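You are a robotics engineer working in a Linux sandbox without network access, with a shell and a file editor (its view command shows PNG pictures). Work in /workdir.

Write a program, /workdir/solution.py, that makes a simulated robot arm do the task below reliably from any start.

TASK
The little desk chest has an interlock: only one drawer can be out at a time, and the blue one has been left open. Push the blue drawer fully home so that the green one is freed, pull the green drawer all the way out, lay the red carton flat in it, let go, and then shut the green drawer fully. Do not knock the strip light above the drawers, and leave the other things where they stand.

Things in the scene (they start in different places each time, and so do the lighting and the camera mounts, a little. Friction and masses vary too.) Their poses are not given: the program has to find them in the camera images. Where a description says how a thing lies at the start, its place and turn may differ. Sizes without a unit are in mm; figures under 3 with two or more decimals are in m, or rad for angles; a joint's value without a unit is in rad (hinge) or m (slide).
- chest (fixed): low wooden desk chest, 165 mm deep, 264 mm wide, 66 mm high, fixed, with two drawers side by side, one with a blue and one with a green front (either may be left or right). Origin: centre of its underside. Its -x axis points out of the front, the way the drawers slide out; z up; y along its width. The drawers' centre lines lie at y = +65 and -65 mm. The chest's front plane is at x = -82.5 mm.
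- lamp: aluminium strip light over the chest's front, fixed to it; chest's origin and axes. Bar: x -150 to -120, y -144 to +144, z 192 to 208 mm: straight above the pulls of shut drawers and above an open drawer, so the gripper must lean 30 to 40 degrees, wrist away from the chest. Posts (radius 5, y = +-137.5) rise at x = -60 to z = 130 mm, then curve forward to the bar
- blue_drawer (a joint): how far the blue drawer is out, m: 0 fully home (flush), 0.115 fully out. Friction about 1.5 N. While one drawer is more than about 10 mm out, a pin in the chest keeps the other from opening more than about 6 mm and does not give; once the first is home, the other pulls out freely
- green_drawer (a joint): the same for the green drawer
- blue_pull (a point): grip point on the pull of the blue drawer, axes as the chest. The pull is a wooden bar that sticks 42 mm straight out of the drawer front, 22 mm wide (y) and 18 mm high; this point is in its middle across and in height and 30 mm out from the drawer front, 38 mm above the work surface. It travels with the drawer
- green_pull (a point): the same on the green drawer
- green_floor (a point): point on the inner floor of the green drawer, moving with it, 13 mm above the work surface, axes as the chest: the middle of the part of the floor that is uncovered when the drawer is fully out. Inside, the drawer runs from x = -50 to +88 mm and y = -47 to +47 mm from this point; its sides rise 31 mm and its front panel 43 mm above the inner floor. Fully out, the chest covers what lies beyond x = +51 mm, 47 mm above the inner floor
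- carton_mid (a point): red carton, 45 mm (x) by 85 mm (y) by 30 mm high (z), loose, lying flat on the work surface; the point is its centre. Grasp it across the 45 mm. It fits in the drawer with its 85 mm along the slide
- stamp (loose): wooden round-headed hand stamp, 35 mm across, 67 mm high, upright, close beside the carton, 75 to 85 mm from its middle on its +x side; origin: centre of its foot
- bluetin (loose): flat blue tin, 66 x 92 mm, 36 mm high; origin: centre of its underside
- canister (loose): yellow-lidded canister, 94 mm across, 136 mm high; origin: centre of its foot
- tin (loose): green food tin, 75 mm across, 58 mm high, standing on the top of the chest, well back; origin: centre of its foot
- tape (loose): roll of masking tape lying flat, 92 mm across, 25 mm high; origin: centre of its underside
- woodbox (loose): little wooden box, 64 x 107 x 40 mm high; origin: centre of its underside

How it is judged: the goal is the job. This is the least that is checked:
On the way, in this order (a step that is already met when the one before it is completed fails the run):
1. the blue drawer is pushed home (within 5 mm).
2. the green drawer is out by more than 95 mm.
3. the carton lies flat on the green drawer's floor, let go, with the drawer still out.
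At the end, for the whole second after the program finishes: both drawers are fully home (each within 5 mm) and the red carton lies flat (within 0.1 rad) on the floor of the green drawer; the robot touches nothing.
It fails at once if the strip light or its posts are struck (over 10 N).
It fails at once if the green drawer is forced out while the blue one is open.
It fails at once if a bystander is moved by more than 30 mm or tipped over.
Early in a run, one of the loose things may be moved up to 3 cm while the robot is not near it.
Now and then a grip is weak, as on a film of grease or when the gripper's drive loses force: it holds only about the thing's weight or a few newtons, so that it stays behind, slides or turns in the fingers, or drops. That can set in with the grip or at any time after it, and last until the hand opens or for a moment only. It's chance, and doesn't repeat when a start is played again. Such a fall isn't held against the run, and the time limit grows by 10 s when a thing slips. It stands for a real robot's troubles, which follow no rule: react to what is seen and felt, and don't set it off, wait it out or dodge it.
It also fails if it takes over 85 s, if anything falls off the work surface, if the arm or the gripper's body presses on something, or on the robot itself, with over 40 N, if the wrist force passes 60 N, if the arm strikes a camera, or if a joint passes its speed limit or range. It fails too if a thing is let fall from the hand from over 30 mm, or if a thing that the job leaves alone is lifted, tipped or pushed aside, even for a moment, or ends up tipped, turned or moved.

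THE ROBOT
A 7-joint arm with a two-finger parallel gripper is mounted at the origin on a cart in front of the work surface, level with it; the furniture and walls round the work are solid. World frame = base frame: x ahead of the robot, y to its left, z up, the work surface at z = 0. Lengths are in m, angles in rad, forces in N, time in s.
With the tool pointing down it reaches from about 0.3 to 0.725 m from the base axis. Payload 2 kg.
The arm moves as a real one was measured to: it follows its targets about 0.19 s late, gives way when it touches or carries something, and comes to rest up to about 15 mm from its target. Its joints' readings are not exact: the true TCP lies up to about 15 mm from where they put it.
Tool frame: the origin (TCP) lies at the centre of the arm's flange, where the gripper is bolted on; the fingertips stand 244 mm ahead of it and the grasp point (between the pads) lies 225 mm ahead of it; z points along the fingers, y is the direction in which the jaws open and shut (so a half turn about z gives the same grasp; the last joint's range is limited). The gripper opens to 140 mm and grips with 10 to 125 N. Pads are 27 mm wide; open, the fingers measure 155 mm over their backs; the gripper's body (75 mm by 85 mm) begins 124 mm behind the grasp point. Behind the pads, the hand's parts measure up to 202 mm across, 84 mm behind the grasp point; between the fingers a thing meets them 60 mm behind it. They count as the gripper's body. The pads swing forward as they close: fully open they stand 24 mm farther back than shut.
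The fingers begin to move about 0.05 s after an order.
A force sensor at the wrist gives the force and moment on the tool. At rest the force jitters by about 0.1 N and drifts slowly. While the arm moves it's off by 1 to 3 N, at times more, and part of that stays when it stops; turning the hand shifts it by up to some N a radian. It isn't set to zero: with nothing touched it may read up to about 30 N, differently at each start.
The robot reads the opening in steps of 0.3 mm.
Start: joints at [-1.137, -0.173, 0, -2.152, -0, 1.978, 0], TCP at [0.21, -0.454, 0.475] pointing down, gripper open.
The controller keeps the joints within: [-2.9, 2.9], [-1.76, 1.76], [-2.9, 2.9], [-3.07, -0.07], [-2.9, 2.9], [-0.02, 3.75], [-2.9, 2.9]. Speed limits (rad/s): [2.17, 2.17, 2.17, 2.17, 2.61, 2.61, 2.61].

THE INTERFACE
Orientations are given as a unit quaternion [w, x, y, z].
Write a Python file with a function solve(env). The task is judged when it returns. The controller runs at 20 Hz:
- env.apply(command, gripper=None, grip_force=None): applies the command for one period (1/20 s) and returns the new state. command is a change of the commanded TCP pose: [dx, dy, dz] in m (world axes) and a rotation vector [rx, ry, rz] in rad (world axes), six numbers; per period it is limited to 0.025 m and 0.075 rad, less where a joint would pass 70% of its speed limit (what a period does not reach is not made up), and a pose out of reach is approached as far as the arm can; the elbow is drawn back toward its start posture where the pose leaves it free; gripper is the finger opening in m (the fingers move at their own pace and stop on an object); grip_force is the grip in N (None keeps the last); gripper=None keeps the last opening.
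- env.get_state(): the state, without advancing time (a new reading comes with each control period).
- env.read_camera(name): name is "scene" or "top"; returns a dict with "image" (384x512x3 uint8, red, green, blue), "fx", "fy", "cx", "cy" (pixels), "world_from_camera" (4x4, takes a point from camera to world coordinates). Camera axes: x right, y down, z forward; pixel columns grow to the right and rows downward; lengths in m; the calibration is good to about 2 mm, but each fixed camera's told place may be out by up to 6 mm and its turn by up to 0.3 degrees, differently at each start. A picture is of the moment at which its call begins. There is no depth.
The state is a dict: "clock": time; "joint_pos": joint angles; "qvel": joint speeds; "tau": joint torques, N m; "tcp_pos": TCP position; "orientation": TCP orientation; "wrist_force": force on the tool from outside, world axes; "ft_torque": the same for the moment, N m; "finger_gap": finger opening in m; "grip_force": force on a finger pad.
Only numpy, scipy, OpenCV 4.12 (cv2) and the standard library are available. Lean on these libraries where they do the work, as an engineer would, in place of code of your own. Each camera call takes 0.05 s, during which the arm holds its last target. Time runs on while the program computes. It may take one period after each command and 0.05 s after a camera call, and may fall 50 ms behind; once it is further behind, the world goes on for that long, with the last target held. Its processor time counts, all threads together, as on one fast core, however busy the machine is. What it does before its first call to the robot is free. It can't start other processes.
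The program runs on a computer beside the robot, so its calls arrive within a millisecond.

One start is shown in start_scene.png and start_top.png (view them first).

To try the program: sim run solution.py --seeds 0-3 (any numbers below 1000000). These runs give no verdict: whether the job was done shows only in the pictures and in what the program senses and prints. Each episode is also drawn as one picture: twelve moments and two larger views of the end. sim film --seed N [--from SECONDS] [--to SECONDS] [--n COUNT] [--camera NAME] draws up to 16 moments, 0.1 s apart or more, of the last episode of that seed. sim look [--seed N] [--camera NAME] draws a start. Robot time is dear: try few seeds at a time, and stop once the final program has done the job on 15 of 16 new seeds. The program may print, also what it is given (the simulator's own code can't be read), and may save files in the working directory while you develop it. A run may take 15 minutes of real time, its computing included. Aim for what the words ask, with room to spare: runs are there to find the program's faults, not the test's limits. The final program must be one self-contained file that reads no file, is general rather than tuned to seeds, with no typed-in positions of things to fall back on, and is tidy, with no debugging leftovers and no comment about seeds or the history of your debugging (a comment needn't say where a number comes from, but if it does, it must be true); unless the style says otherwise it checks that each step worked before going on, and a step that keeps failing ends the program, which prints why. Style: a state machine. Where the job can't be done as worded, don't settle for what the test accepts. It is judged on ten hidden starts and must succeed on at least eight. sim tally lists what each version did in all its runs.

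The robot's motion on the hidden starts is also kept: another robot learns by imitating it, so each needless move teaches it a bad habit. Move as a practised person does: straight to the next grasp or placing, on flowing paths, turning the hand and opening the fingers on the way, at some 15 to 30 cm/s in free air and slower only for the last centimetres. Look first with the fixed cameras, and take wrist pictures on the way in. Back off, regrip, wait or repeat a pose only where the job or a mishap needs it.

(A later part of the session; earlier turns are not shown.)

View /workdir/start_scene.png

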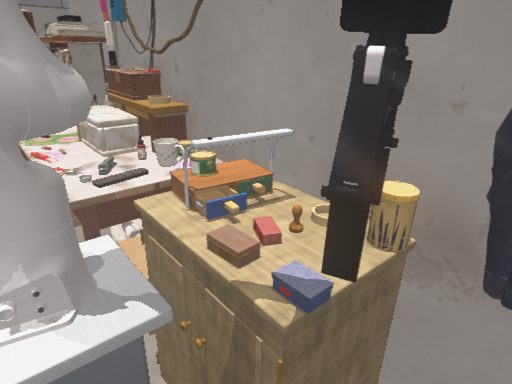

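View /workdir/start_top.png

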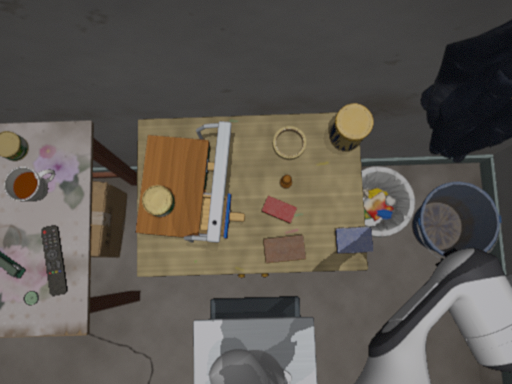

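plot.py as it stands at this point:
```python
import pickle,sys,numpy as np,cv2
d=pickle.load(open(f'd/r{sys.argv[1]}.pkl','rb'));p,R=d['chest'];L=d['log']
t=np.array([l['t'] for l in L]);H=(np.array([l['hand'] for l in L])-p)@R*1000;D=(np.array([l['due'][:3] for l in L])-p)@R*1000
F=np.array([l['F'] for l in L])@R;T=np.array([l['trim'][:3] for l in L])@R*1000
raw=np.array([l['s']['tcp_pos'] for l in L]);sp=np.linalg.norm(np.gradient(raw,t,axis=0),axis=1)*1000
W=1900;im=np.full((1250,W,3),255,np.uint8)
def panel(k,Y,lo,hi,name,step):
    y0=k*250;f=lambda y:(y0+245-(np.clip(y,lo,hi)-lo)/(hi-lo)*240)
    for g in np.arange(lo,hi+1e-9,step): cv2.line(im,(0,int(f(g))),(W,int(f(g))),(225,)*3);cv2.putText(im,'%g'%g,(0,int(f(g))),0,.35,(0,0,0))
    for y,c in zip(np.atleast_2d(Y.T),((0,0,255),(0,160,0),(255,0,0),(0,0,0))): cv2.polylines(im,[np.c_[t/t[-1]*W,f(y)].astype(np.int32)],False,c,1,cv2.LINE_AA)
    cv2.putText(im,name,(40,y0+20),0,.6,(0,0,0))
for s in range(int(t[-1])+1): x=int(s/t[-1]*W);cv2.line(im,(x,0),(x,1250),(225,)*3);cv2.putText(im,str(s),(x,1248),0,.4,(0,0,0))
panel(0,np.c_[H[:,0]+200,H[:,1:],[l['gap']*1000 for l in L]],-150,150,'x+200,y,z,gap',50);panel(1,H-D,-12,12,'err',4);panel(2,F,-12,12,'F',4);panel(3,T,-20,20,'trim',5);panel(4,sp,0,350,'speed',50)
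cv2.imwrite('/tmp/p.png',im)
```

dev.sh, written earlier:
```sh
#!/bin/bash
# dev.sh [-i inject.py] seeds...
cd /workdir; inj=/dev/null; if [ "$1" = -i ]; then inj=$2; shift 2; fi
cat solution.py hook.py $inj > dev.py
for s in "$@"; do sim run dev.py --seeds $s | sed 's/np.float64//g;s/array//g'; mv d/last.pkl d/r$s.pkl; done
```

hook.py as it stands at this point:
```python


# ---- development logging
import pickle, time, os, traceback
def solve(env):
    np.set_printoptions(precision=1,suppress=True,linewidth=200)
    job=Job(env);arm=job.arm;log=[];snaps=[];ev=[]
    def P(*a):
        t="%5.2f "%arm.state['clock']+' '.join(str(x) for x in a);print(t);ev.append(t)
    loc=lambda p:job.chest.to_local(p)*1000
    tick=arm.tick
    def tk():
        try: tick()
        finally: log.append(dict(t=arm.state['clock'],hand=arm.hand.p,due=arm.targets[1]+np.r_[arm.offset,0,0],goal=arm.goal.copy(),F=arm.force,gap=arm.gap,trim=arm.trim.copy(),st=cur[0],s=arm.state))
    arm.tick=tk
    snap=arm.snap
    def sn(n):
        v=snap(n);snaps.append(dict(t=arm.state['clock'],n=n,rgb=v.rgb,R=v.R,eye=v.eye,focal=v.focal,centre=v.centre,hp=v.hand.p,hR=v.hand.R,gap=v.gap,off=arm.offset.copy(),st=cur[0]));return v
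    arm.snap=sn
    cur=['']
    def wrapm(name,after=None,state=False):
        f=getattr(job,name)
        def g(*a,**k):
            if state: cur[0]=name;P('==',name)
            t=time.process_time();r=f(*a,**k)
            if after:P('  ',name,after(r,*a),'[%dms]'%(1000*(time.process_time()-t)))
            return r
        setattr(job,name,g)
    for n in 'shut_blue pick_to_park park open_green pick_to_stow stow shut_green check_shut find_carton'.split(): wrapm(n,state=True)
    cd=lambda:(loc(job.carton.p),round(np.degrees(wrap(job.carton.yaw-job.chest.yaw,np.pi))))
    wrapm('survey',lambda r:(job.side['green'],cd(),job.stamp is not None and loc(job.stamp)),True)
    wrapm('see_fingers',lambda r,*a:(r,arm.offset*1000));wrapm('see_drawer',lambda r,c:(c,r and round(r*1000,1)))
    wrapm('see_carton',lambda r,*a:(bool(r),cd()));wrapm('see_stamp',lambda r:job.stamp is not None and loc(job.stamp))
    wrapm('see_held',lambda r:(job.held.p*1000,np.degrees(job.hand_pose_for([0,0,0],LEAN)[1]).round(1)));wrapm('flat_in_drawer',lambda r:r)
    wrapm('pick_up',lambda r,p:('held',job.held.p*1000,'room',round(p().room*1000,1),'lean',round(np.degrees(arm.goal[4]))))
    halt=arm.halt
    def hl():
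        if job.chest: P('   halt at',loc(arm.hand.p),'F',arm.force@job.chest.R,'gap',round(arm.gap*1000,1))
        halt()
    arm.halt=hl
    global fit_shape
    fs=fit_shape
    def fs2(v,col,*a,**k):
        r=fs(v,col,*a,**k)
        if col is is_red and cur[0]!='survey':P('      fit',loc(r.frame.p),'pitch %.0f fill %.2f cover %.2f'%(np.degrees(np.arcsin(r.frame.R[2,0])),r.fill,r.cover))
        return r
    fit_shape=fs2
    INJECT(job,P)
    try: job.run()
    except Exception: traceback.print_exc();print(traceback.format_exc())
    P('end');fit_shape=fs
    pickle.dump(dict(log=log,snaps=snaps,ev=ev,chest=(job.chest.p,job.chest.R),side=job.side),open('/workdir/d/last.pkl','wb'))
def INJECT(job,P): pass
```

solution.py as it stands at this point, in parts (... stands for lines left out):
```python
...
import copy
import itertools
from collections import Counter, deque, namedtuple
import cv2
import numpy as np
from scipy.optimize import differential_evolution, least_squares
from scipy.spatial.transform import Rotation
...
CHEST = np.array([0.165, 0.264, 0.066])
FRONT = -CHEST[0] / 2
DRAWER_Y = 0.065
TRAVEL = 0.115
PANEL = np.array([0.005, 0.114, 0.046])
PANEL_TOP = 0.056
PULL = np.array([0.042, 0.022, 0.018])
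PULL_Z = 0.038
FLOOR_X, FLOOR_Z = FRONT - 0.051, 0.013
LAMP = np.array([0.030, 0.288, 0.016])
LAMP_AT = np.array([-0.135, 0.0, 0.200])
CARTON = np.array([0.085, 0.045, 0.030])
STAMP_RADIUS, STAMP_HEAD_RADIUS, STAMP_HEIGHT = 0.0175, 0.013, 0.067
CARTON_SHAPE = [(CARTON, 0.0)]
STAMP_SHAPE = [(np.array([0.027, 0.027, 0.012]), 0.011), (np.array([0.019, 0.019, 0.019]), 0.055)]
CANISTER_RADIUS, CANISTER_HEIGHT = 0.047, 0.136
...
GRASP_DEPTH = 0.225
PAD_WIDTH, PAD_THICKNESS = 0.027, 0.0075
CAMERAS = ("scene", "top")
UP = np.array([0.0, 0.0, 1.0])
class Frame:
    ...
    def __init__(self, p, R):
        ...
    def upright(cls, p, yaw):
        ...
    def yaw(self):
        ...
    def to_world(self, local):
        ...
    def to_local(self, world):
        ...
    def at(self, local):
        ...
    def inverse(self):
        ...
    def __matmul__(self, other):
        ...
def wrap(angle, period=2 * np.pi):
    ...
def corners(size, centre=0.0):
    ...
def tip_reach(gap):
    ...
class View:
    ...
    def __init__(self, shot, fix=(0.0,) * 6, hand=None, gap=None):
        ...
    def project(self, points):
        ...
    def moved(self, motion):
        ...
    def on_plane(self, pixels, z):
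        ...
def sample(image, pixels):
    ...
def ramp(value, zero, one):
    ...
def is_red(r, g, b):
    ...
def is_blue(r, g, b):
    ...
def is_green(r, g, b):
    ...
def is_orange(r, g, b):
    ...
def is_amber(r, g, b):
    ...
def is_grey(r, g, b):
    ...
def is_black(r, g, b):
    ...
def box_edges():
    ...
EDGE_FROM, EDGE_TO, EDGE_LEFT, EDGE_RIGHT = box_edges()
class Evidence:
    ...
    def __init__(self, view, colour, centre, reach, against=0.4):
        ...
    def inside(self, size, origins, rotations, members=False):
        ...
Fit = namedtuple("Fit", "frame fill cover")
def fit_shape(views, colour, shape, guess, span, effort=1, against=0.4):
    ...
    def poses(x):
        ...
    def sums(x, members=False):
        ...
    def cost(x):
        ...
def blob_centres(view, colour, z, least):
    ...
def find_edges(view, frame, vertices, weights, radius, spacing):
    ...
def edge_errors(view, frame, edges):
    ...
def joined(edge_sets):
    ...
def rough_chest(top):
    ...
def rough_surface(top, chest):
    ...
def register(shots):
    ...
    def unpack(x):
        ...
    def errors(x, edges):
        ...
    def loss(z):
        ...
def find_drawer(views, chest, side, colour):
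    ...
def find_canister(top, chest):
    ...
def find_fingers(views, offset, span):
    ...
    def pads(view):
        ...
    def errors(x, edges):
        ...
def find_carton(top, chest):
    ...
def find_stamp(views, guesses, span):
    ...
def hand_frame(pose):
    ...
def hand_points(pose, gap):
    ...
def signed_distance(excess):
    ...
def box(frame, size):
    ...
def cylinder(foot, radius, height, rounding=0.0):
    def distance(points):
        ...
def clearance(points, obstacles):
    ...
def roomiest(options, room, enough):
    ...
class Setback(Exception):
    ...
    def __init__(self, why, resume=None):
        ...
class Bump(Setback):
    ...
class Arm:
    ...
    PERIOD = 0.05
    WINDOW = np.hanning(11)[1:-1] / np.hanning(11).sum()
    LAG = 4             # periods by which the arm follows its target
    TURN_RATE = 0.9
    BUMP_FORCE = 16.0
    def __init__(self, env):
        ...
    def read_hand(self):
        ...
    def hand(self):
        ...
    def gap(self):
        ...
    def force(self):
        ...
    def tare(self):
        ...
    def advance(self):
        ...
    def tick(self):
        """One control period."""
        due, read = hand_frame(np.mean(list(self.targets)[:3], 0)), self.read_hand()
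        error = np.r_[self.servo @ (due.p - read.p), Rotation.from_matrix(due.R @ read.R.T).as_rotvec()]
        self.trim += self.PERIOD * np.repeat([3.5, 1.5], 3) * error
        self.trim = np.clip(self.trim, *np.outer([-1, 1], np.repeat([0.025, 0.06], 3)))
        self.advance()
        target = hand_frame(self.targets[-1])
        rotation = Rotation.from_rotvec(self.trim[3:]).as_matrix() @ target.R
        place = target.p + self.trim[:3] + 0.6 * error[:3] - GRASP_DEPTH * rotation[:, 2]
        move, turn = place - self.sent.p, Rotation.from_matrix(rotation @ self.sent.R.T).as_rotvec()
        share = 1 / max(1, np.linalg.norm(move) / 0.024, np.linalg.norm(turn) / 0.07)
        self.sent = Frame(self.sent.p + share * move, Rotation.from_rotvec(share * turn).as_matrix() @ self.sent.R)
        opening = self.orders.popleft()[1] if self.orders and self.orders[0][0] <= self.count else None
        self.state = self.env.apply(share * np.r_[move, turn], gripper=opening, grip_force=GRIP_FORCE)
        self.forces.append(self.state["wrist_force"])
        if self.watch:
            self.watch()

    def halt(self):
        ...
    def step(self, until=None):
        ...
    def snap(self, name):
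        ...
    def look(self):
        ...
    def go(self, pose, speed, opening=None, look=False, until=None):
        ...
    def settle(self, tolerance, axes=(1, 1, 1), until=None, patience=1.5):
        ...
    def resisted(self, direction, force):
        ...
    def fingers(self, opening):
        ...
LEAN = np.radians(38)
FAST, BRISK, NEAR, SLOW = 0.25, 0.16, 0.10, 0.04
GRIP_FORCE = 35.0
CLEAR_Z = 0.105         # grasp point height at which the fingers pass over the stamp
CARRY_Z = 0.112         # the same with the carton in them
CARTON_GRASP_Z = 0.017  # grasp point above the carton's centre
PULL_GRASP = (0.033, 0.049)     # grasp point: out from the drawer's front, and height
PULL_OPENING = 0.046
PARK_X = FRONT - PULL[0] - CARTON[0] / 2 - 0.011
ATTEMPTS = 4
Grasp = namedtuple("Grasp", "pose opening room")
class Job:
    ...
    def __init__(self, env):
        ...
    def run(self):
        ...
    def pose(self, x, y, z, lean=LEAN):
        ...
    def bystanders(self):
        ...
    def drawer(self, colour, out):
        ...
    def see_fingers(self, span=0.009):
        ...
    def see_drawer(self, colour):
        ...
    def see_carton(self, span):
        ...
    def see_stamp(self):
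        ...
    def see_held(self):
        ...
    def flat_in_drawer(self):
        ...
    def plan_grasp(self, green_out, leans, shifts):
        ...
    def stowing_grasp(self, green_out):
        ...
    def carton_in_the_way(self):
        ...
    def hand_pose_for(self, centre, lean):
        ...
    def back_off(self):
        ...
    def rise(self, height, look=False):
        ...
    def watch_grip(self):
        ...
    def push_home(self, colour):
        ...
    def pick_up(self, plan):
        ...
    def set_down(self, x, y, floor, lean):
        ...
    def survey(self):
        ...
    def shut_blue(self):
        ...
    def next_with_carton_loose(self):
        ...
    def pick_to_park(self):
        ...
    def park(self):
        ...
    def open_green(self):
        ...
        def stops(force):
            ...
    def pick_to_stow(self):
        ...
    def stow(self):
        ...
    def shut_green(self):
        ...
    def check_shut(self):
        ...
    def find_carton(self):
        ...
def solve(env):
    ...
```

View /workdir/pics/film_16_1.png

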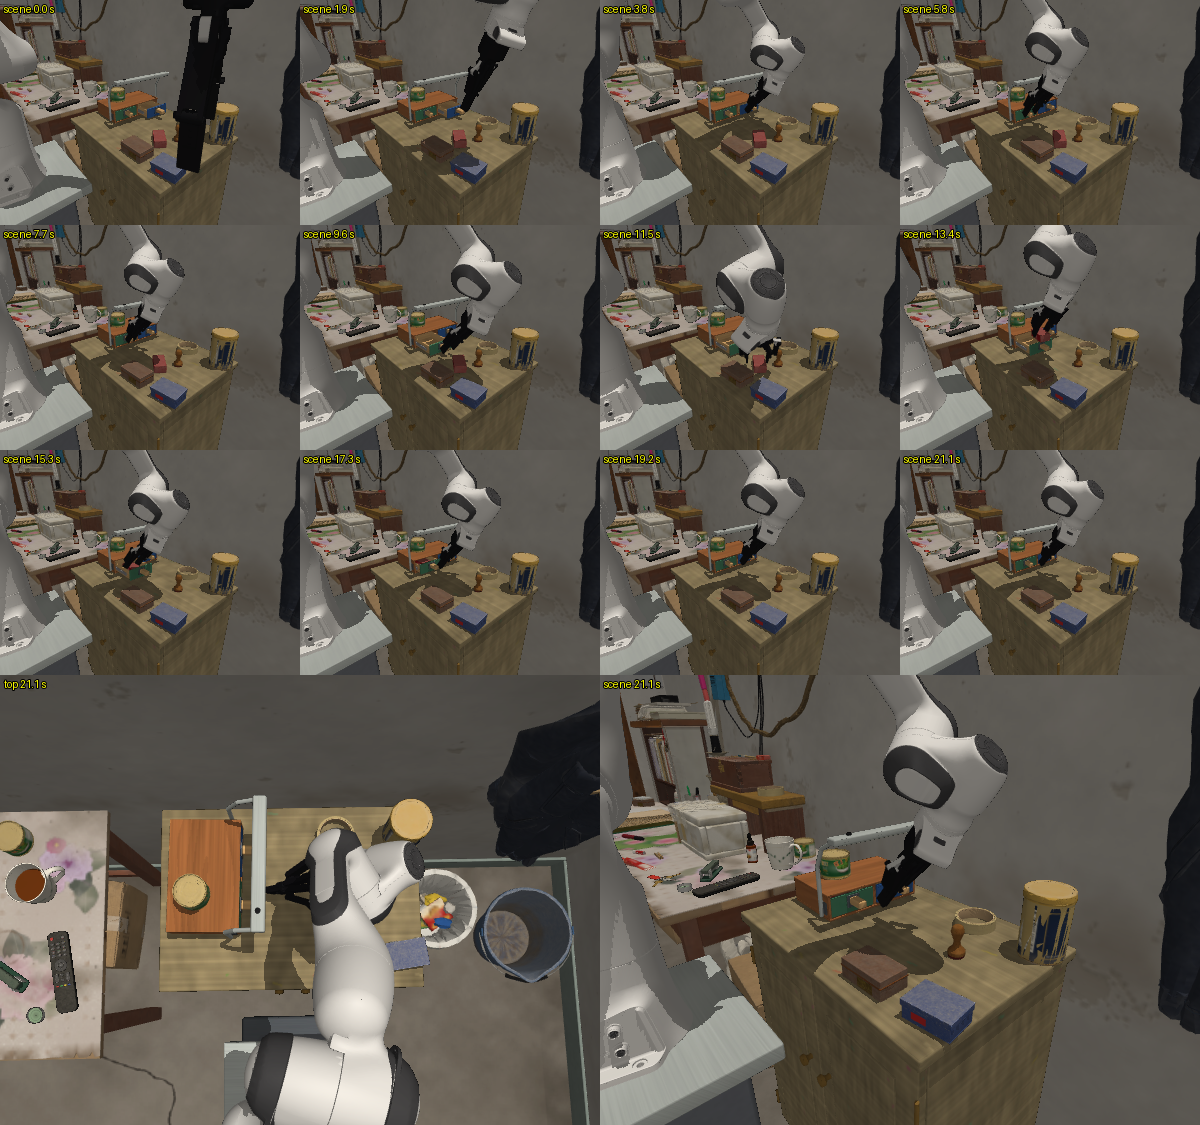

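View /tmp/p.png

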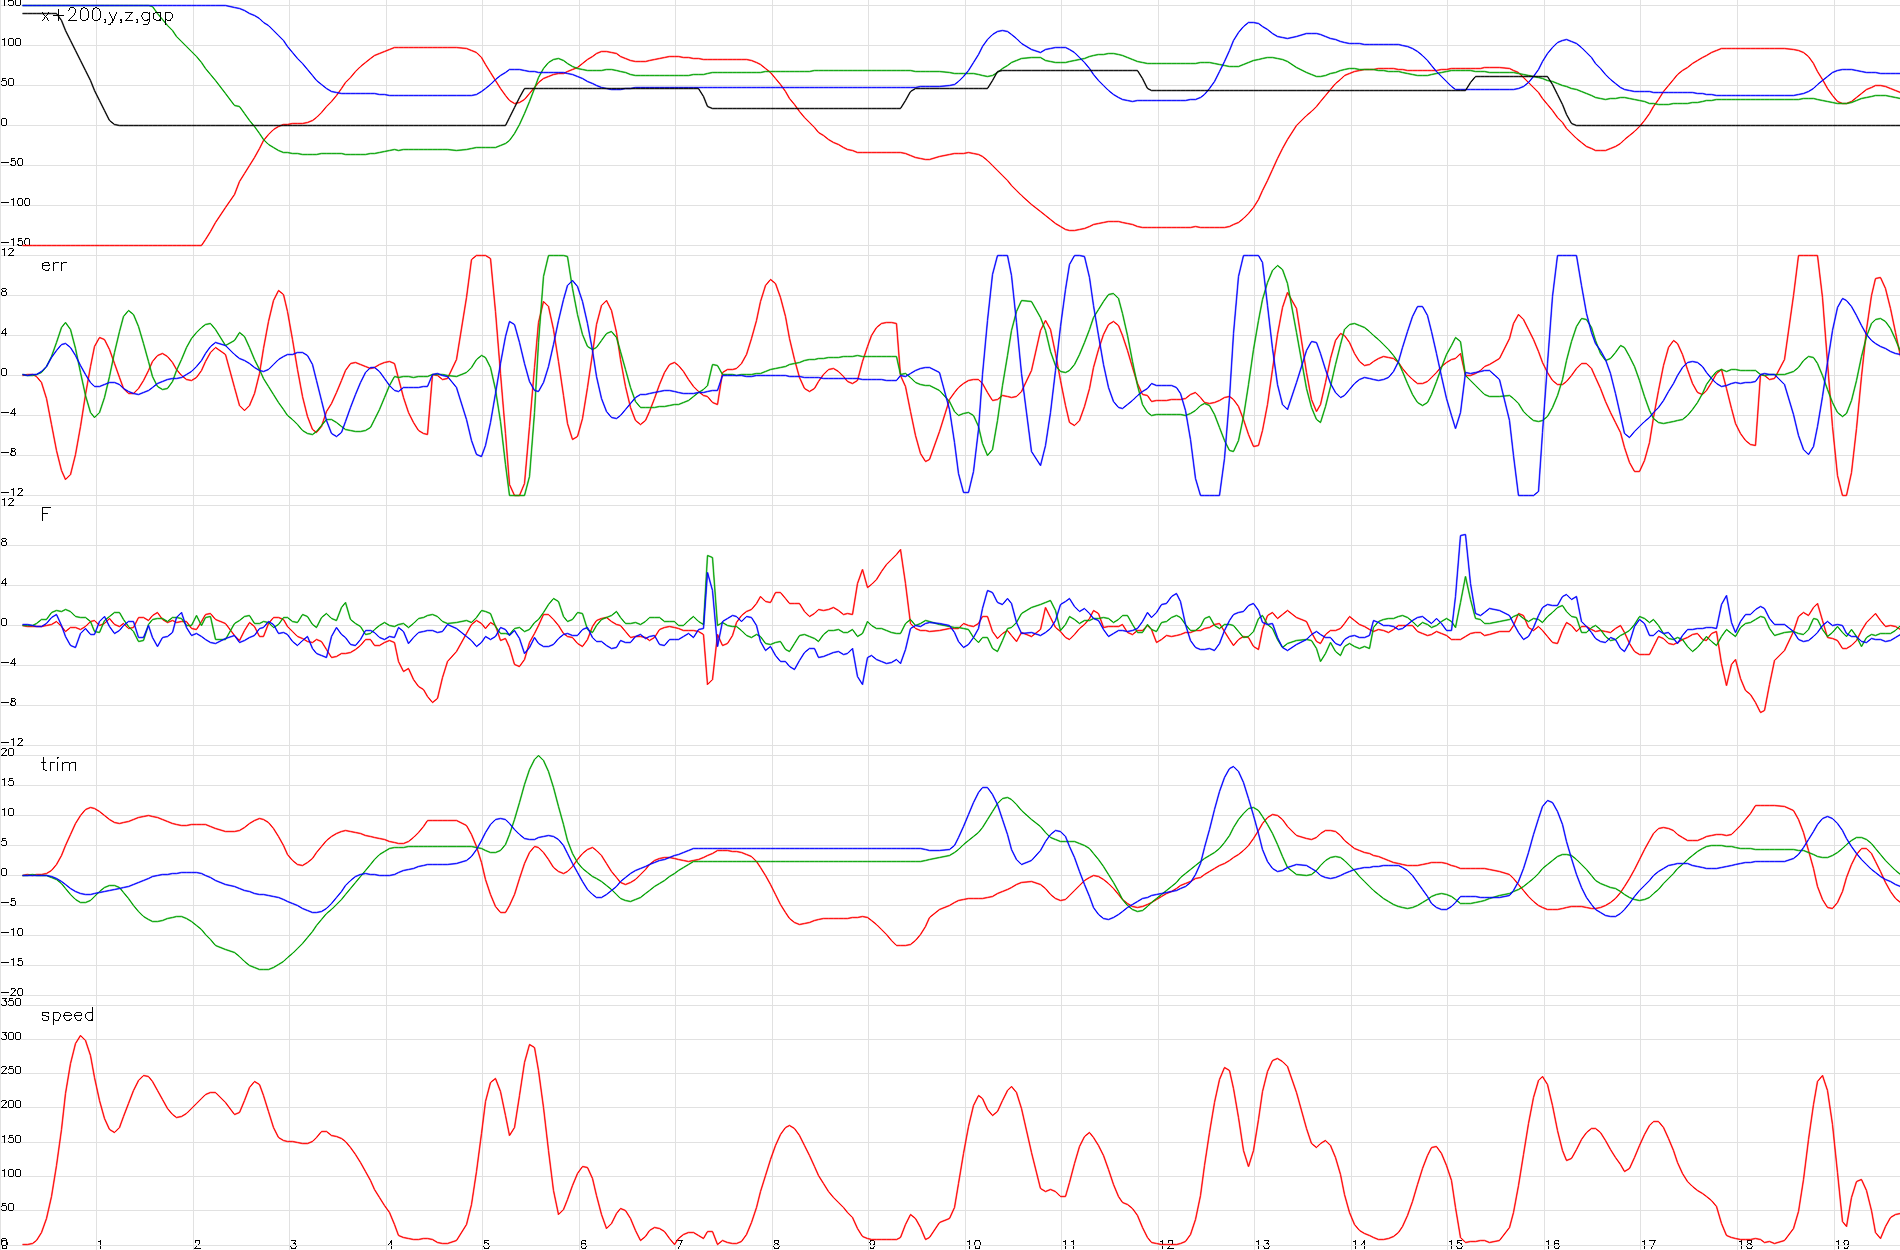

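```bash
cd /workdir; sed -i 's/np.repeat(\[3.5, 1.5\], 3)/np.repeat([1.8, 1.0], 3)/; s/ + 0.6 \* error\[:3\]//' solution.py; sed -i "s/st=cur\[0\],s=arm.state/st=cur[0],s=arm.state,sent=(arm.sent.p,arm.sent.R)/" hook.py; ./dev.sh 7; python3 plot.py 7
```

View /tmp/p.png

```text
seed 7: ran (33.09 s, 0.09 s of it while the program computed)
  peaks (forces smoothed over 0.04 s; joint_speed as a share of its limit): {'wrist_N': 16.11, 'joint_speed': 0.44}
  printed:
     0.00 == survey
     0.00    see_drawer ('blue', 110.7) [4ms]
     0.00    survey (0.065, (([-267.8,   50.4,   15. ]), -26), ([-276.1,  -34. ,    0. ])) [539ms]
     0.00 == shut_blue
     2.49    see_fingers (np.True_, ([-5.7,  9.5,  1.6])) [55ms]
     5.64    halt at [-102.1  -99.9   37.5] F [-7.2  0.   0.9] gap -0.0
     6.04    see_drawer ('blue', 0.0) [3ms]
     6.04    see_fingers (np.True_, ([-7.1,  3.8,  7.9])) [59ms]
     6.04    see_stamp [-276.1  -34.     0. ] [44ms]
     6.04       fit [-263.7   47.9   15. ] pitch 0 fill 0.51 cover 0.97
     6.04    see_carton (True, (([-263.7,   47.9,   15. ]), -26)) [39ms]
     6.04 == pick_to_park
     7.24    see_fingers (np.True_, ([-5.1,  7. ,  4.5])) [54ms]
     7.24       fit [-267.    51.7   15. ] pitch 0 fill 0.80 cover 0.94
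     7.24    see_carton (True, (([-267. ,   51.7,   15. ]), -27)) [36ms]
     8.89    pick_up ('held', ([ 9.6,  0. , 12.6]), 'room', (24.7), 'lean', 38) [263ms]
     8.89 == park
    11.99       fit [-175.3  -65.9   15. ] pitch 0 fill 0.69 cover 0.94
    11.99    see_carton (True, (([-175.3,  -65.9,   15. ]), 5)) [26ms]
    11.99 == open_green
    open_green: the hand ran into something
    13.29    halt at [-128.    82.9   67.7] F [-9.6  5.7 15.5] gap 46.1
    13.99 == open_green
    16.49    halt at [-116.2   64.5   46.8] F [ 0.5  0.9 -1.9] gap 20.5
    18.34    halt at [-231.6   66.3   46.3] F [ 7.   3.3 -0. ] gap 20.2
    18.89    see_drawer ('green', 114.0) [3ms]
    18.89    see_stamp [-276.1  -33.9    0. ] [39ms]
    18.89       fit [-175.9  -66.3   15. ] pitch 0 fill 0.48 cover 0.96
    18.89    see_carton (True, (([-175.9,  -66.3,   15. ]), 3)) [39ms]
    18.89 == pick_to_stow
    19.74    see_fingers (np.True_, ([-5.6,  7.2,  4.2])) [47ms]
    19.74       fit [-176.1  -67.4   15. ] pitch 0 fill 0.76 cover 0.94
    19.74    see_carton (True, (([-176.1,  -67.4,   15. ]), 2)) [39ms]
    22.34    pick_up ('held', ([ 8.2, -0. , 13.5]), 'room', (25.6), 'lean', 38) [287ms]
    22.34 == stow
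    23.69       fit [-182.2   -9.9  103. ] pitch -3 fill 0.74 cover 0.93
    23.69    see_held (([ 8. , -1.2, 10.5]), (-1.7)) [42ms]
    26.09    halt at [-131.9   66.8   42.7] F [-4.9 -0.4  9.4] gap 43.6
    26.59       fit [-130.7   66.3   28. ] pitch 0 fill 0.40 cover 0.92
    26.59    flat_in_drawer True [27ms]
    26.59 == shut_green
    29.94    halt at [-103.5   27.8   36.9] F [-7.2 -2.6 -1.3] gap -0.0
    30.34    see_drawer ('green', 0.0) [3ms]
    30.34 == check_shut
    31.79    see_drawer ('green', 0.0) [2ms]
    31.79    see_drawer ('blue', 0.0) [3ms]
    Done: the carton is in the green drawer and both drawers are shut.
    31.79 end
seed 7 drawn, picture: /workdir/pics/film_17_7.png
1 run
```

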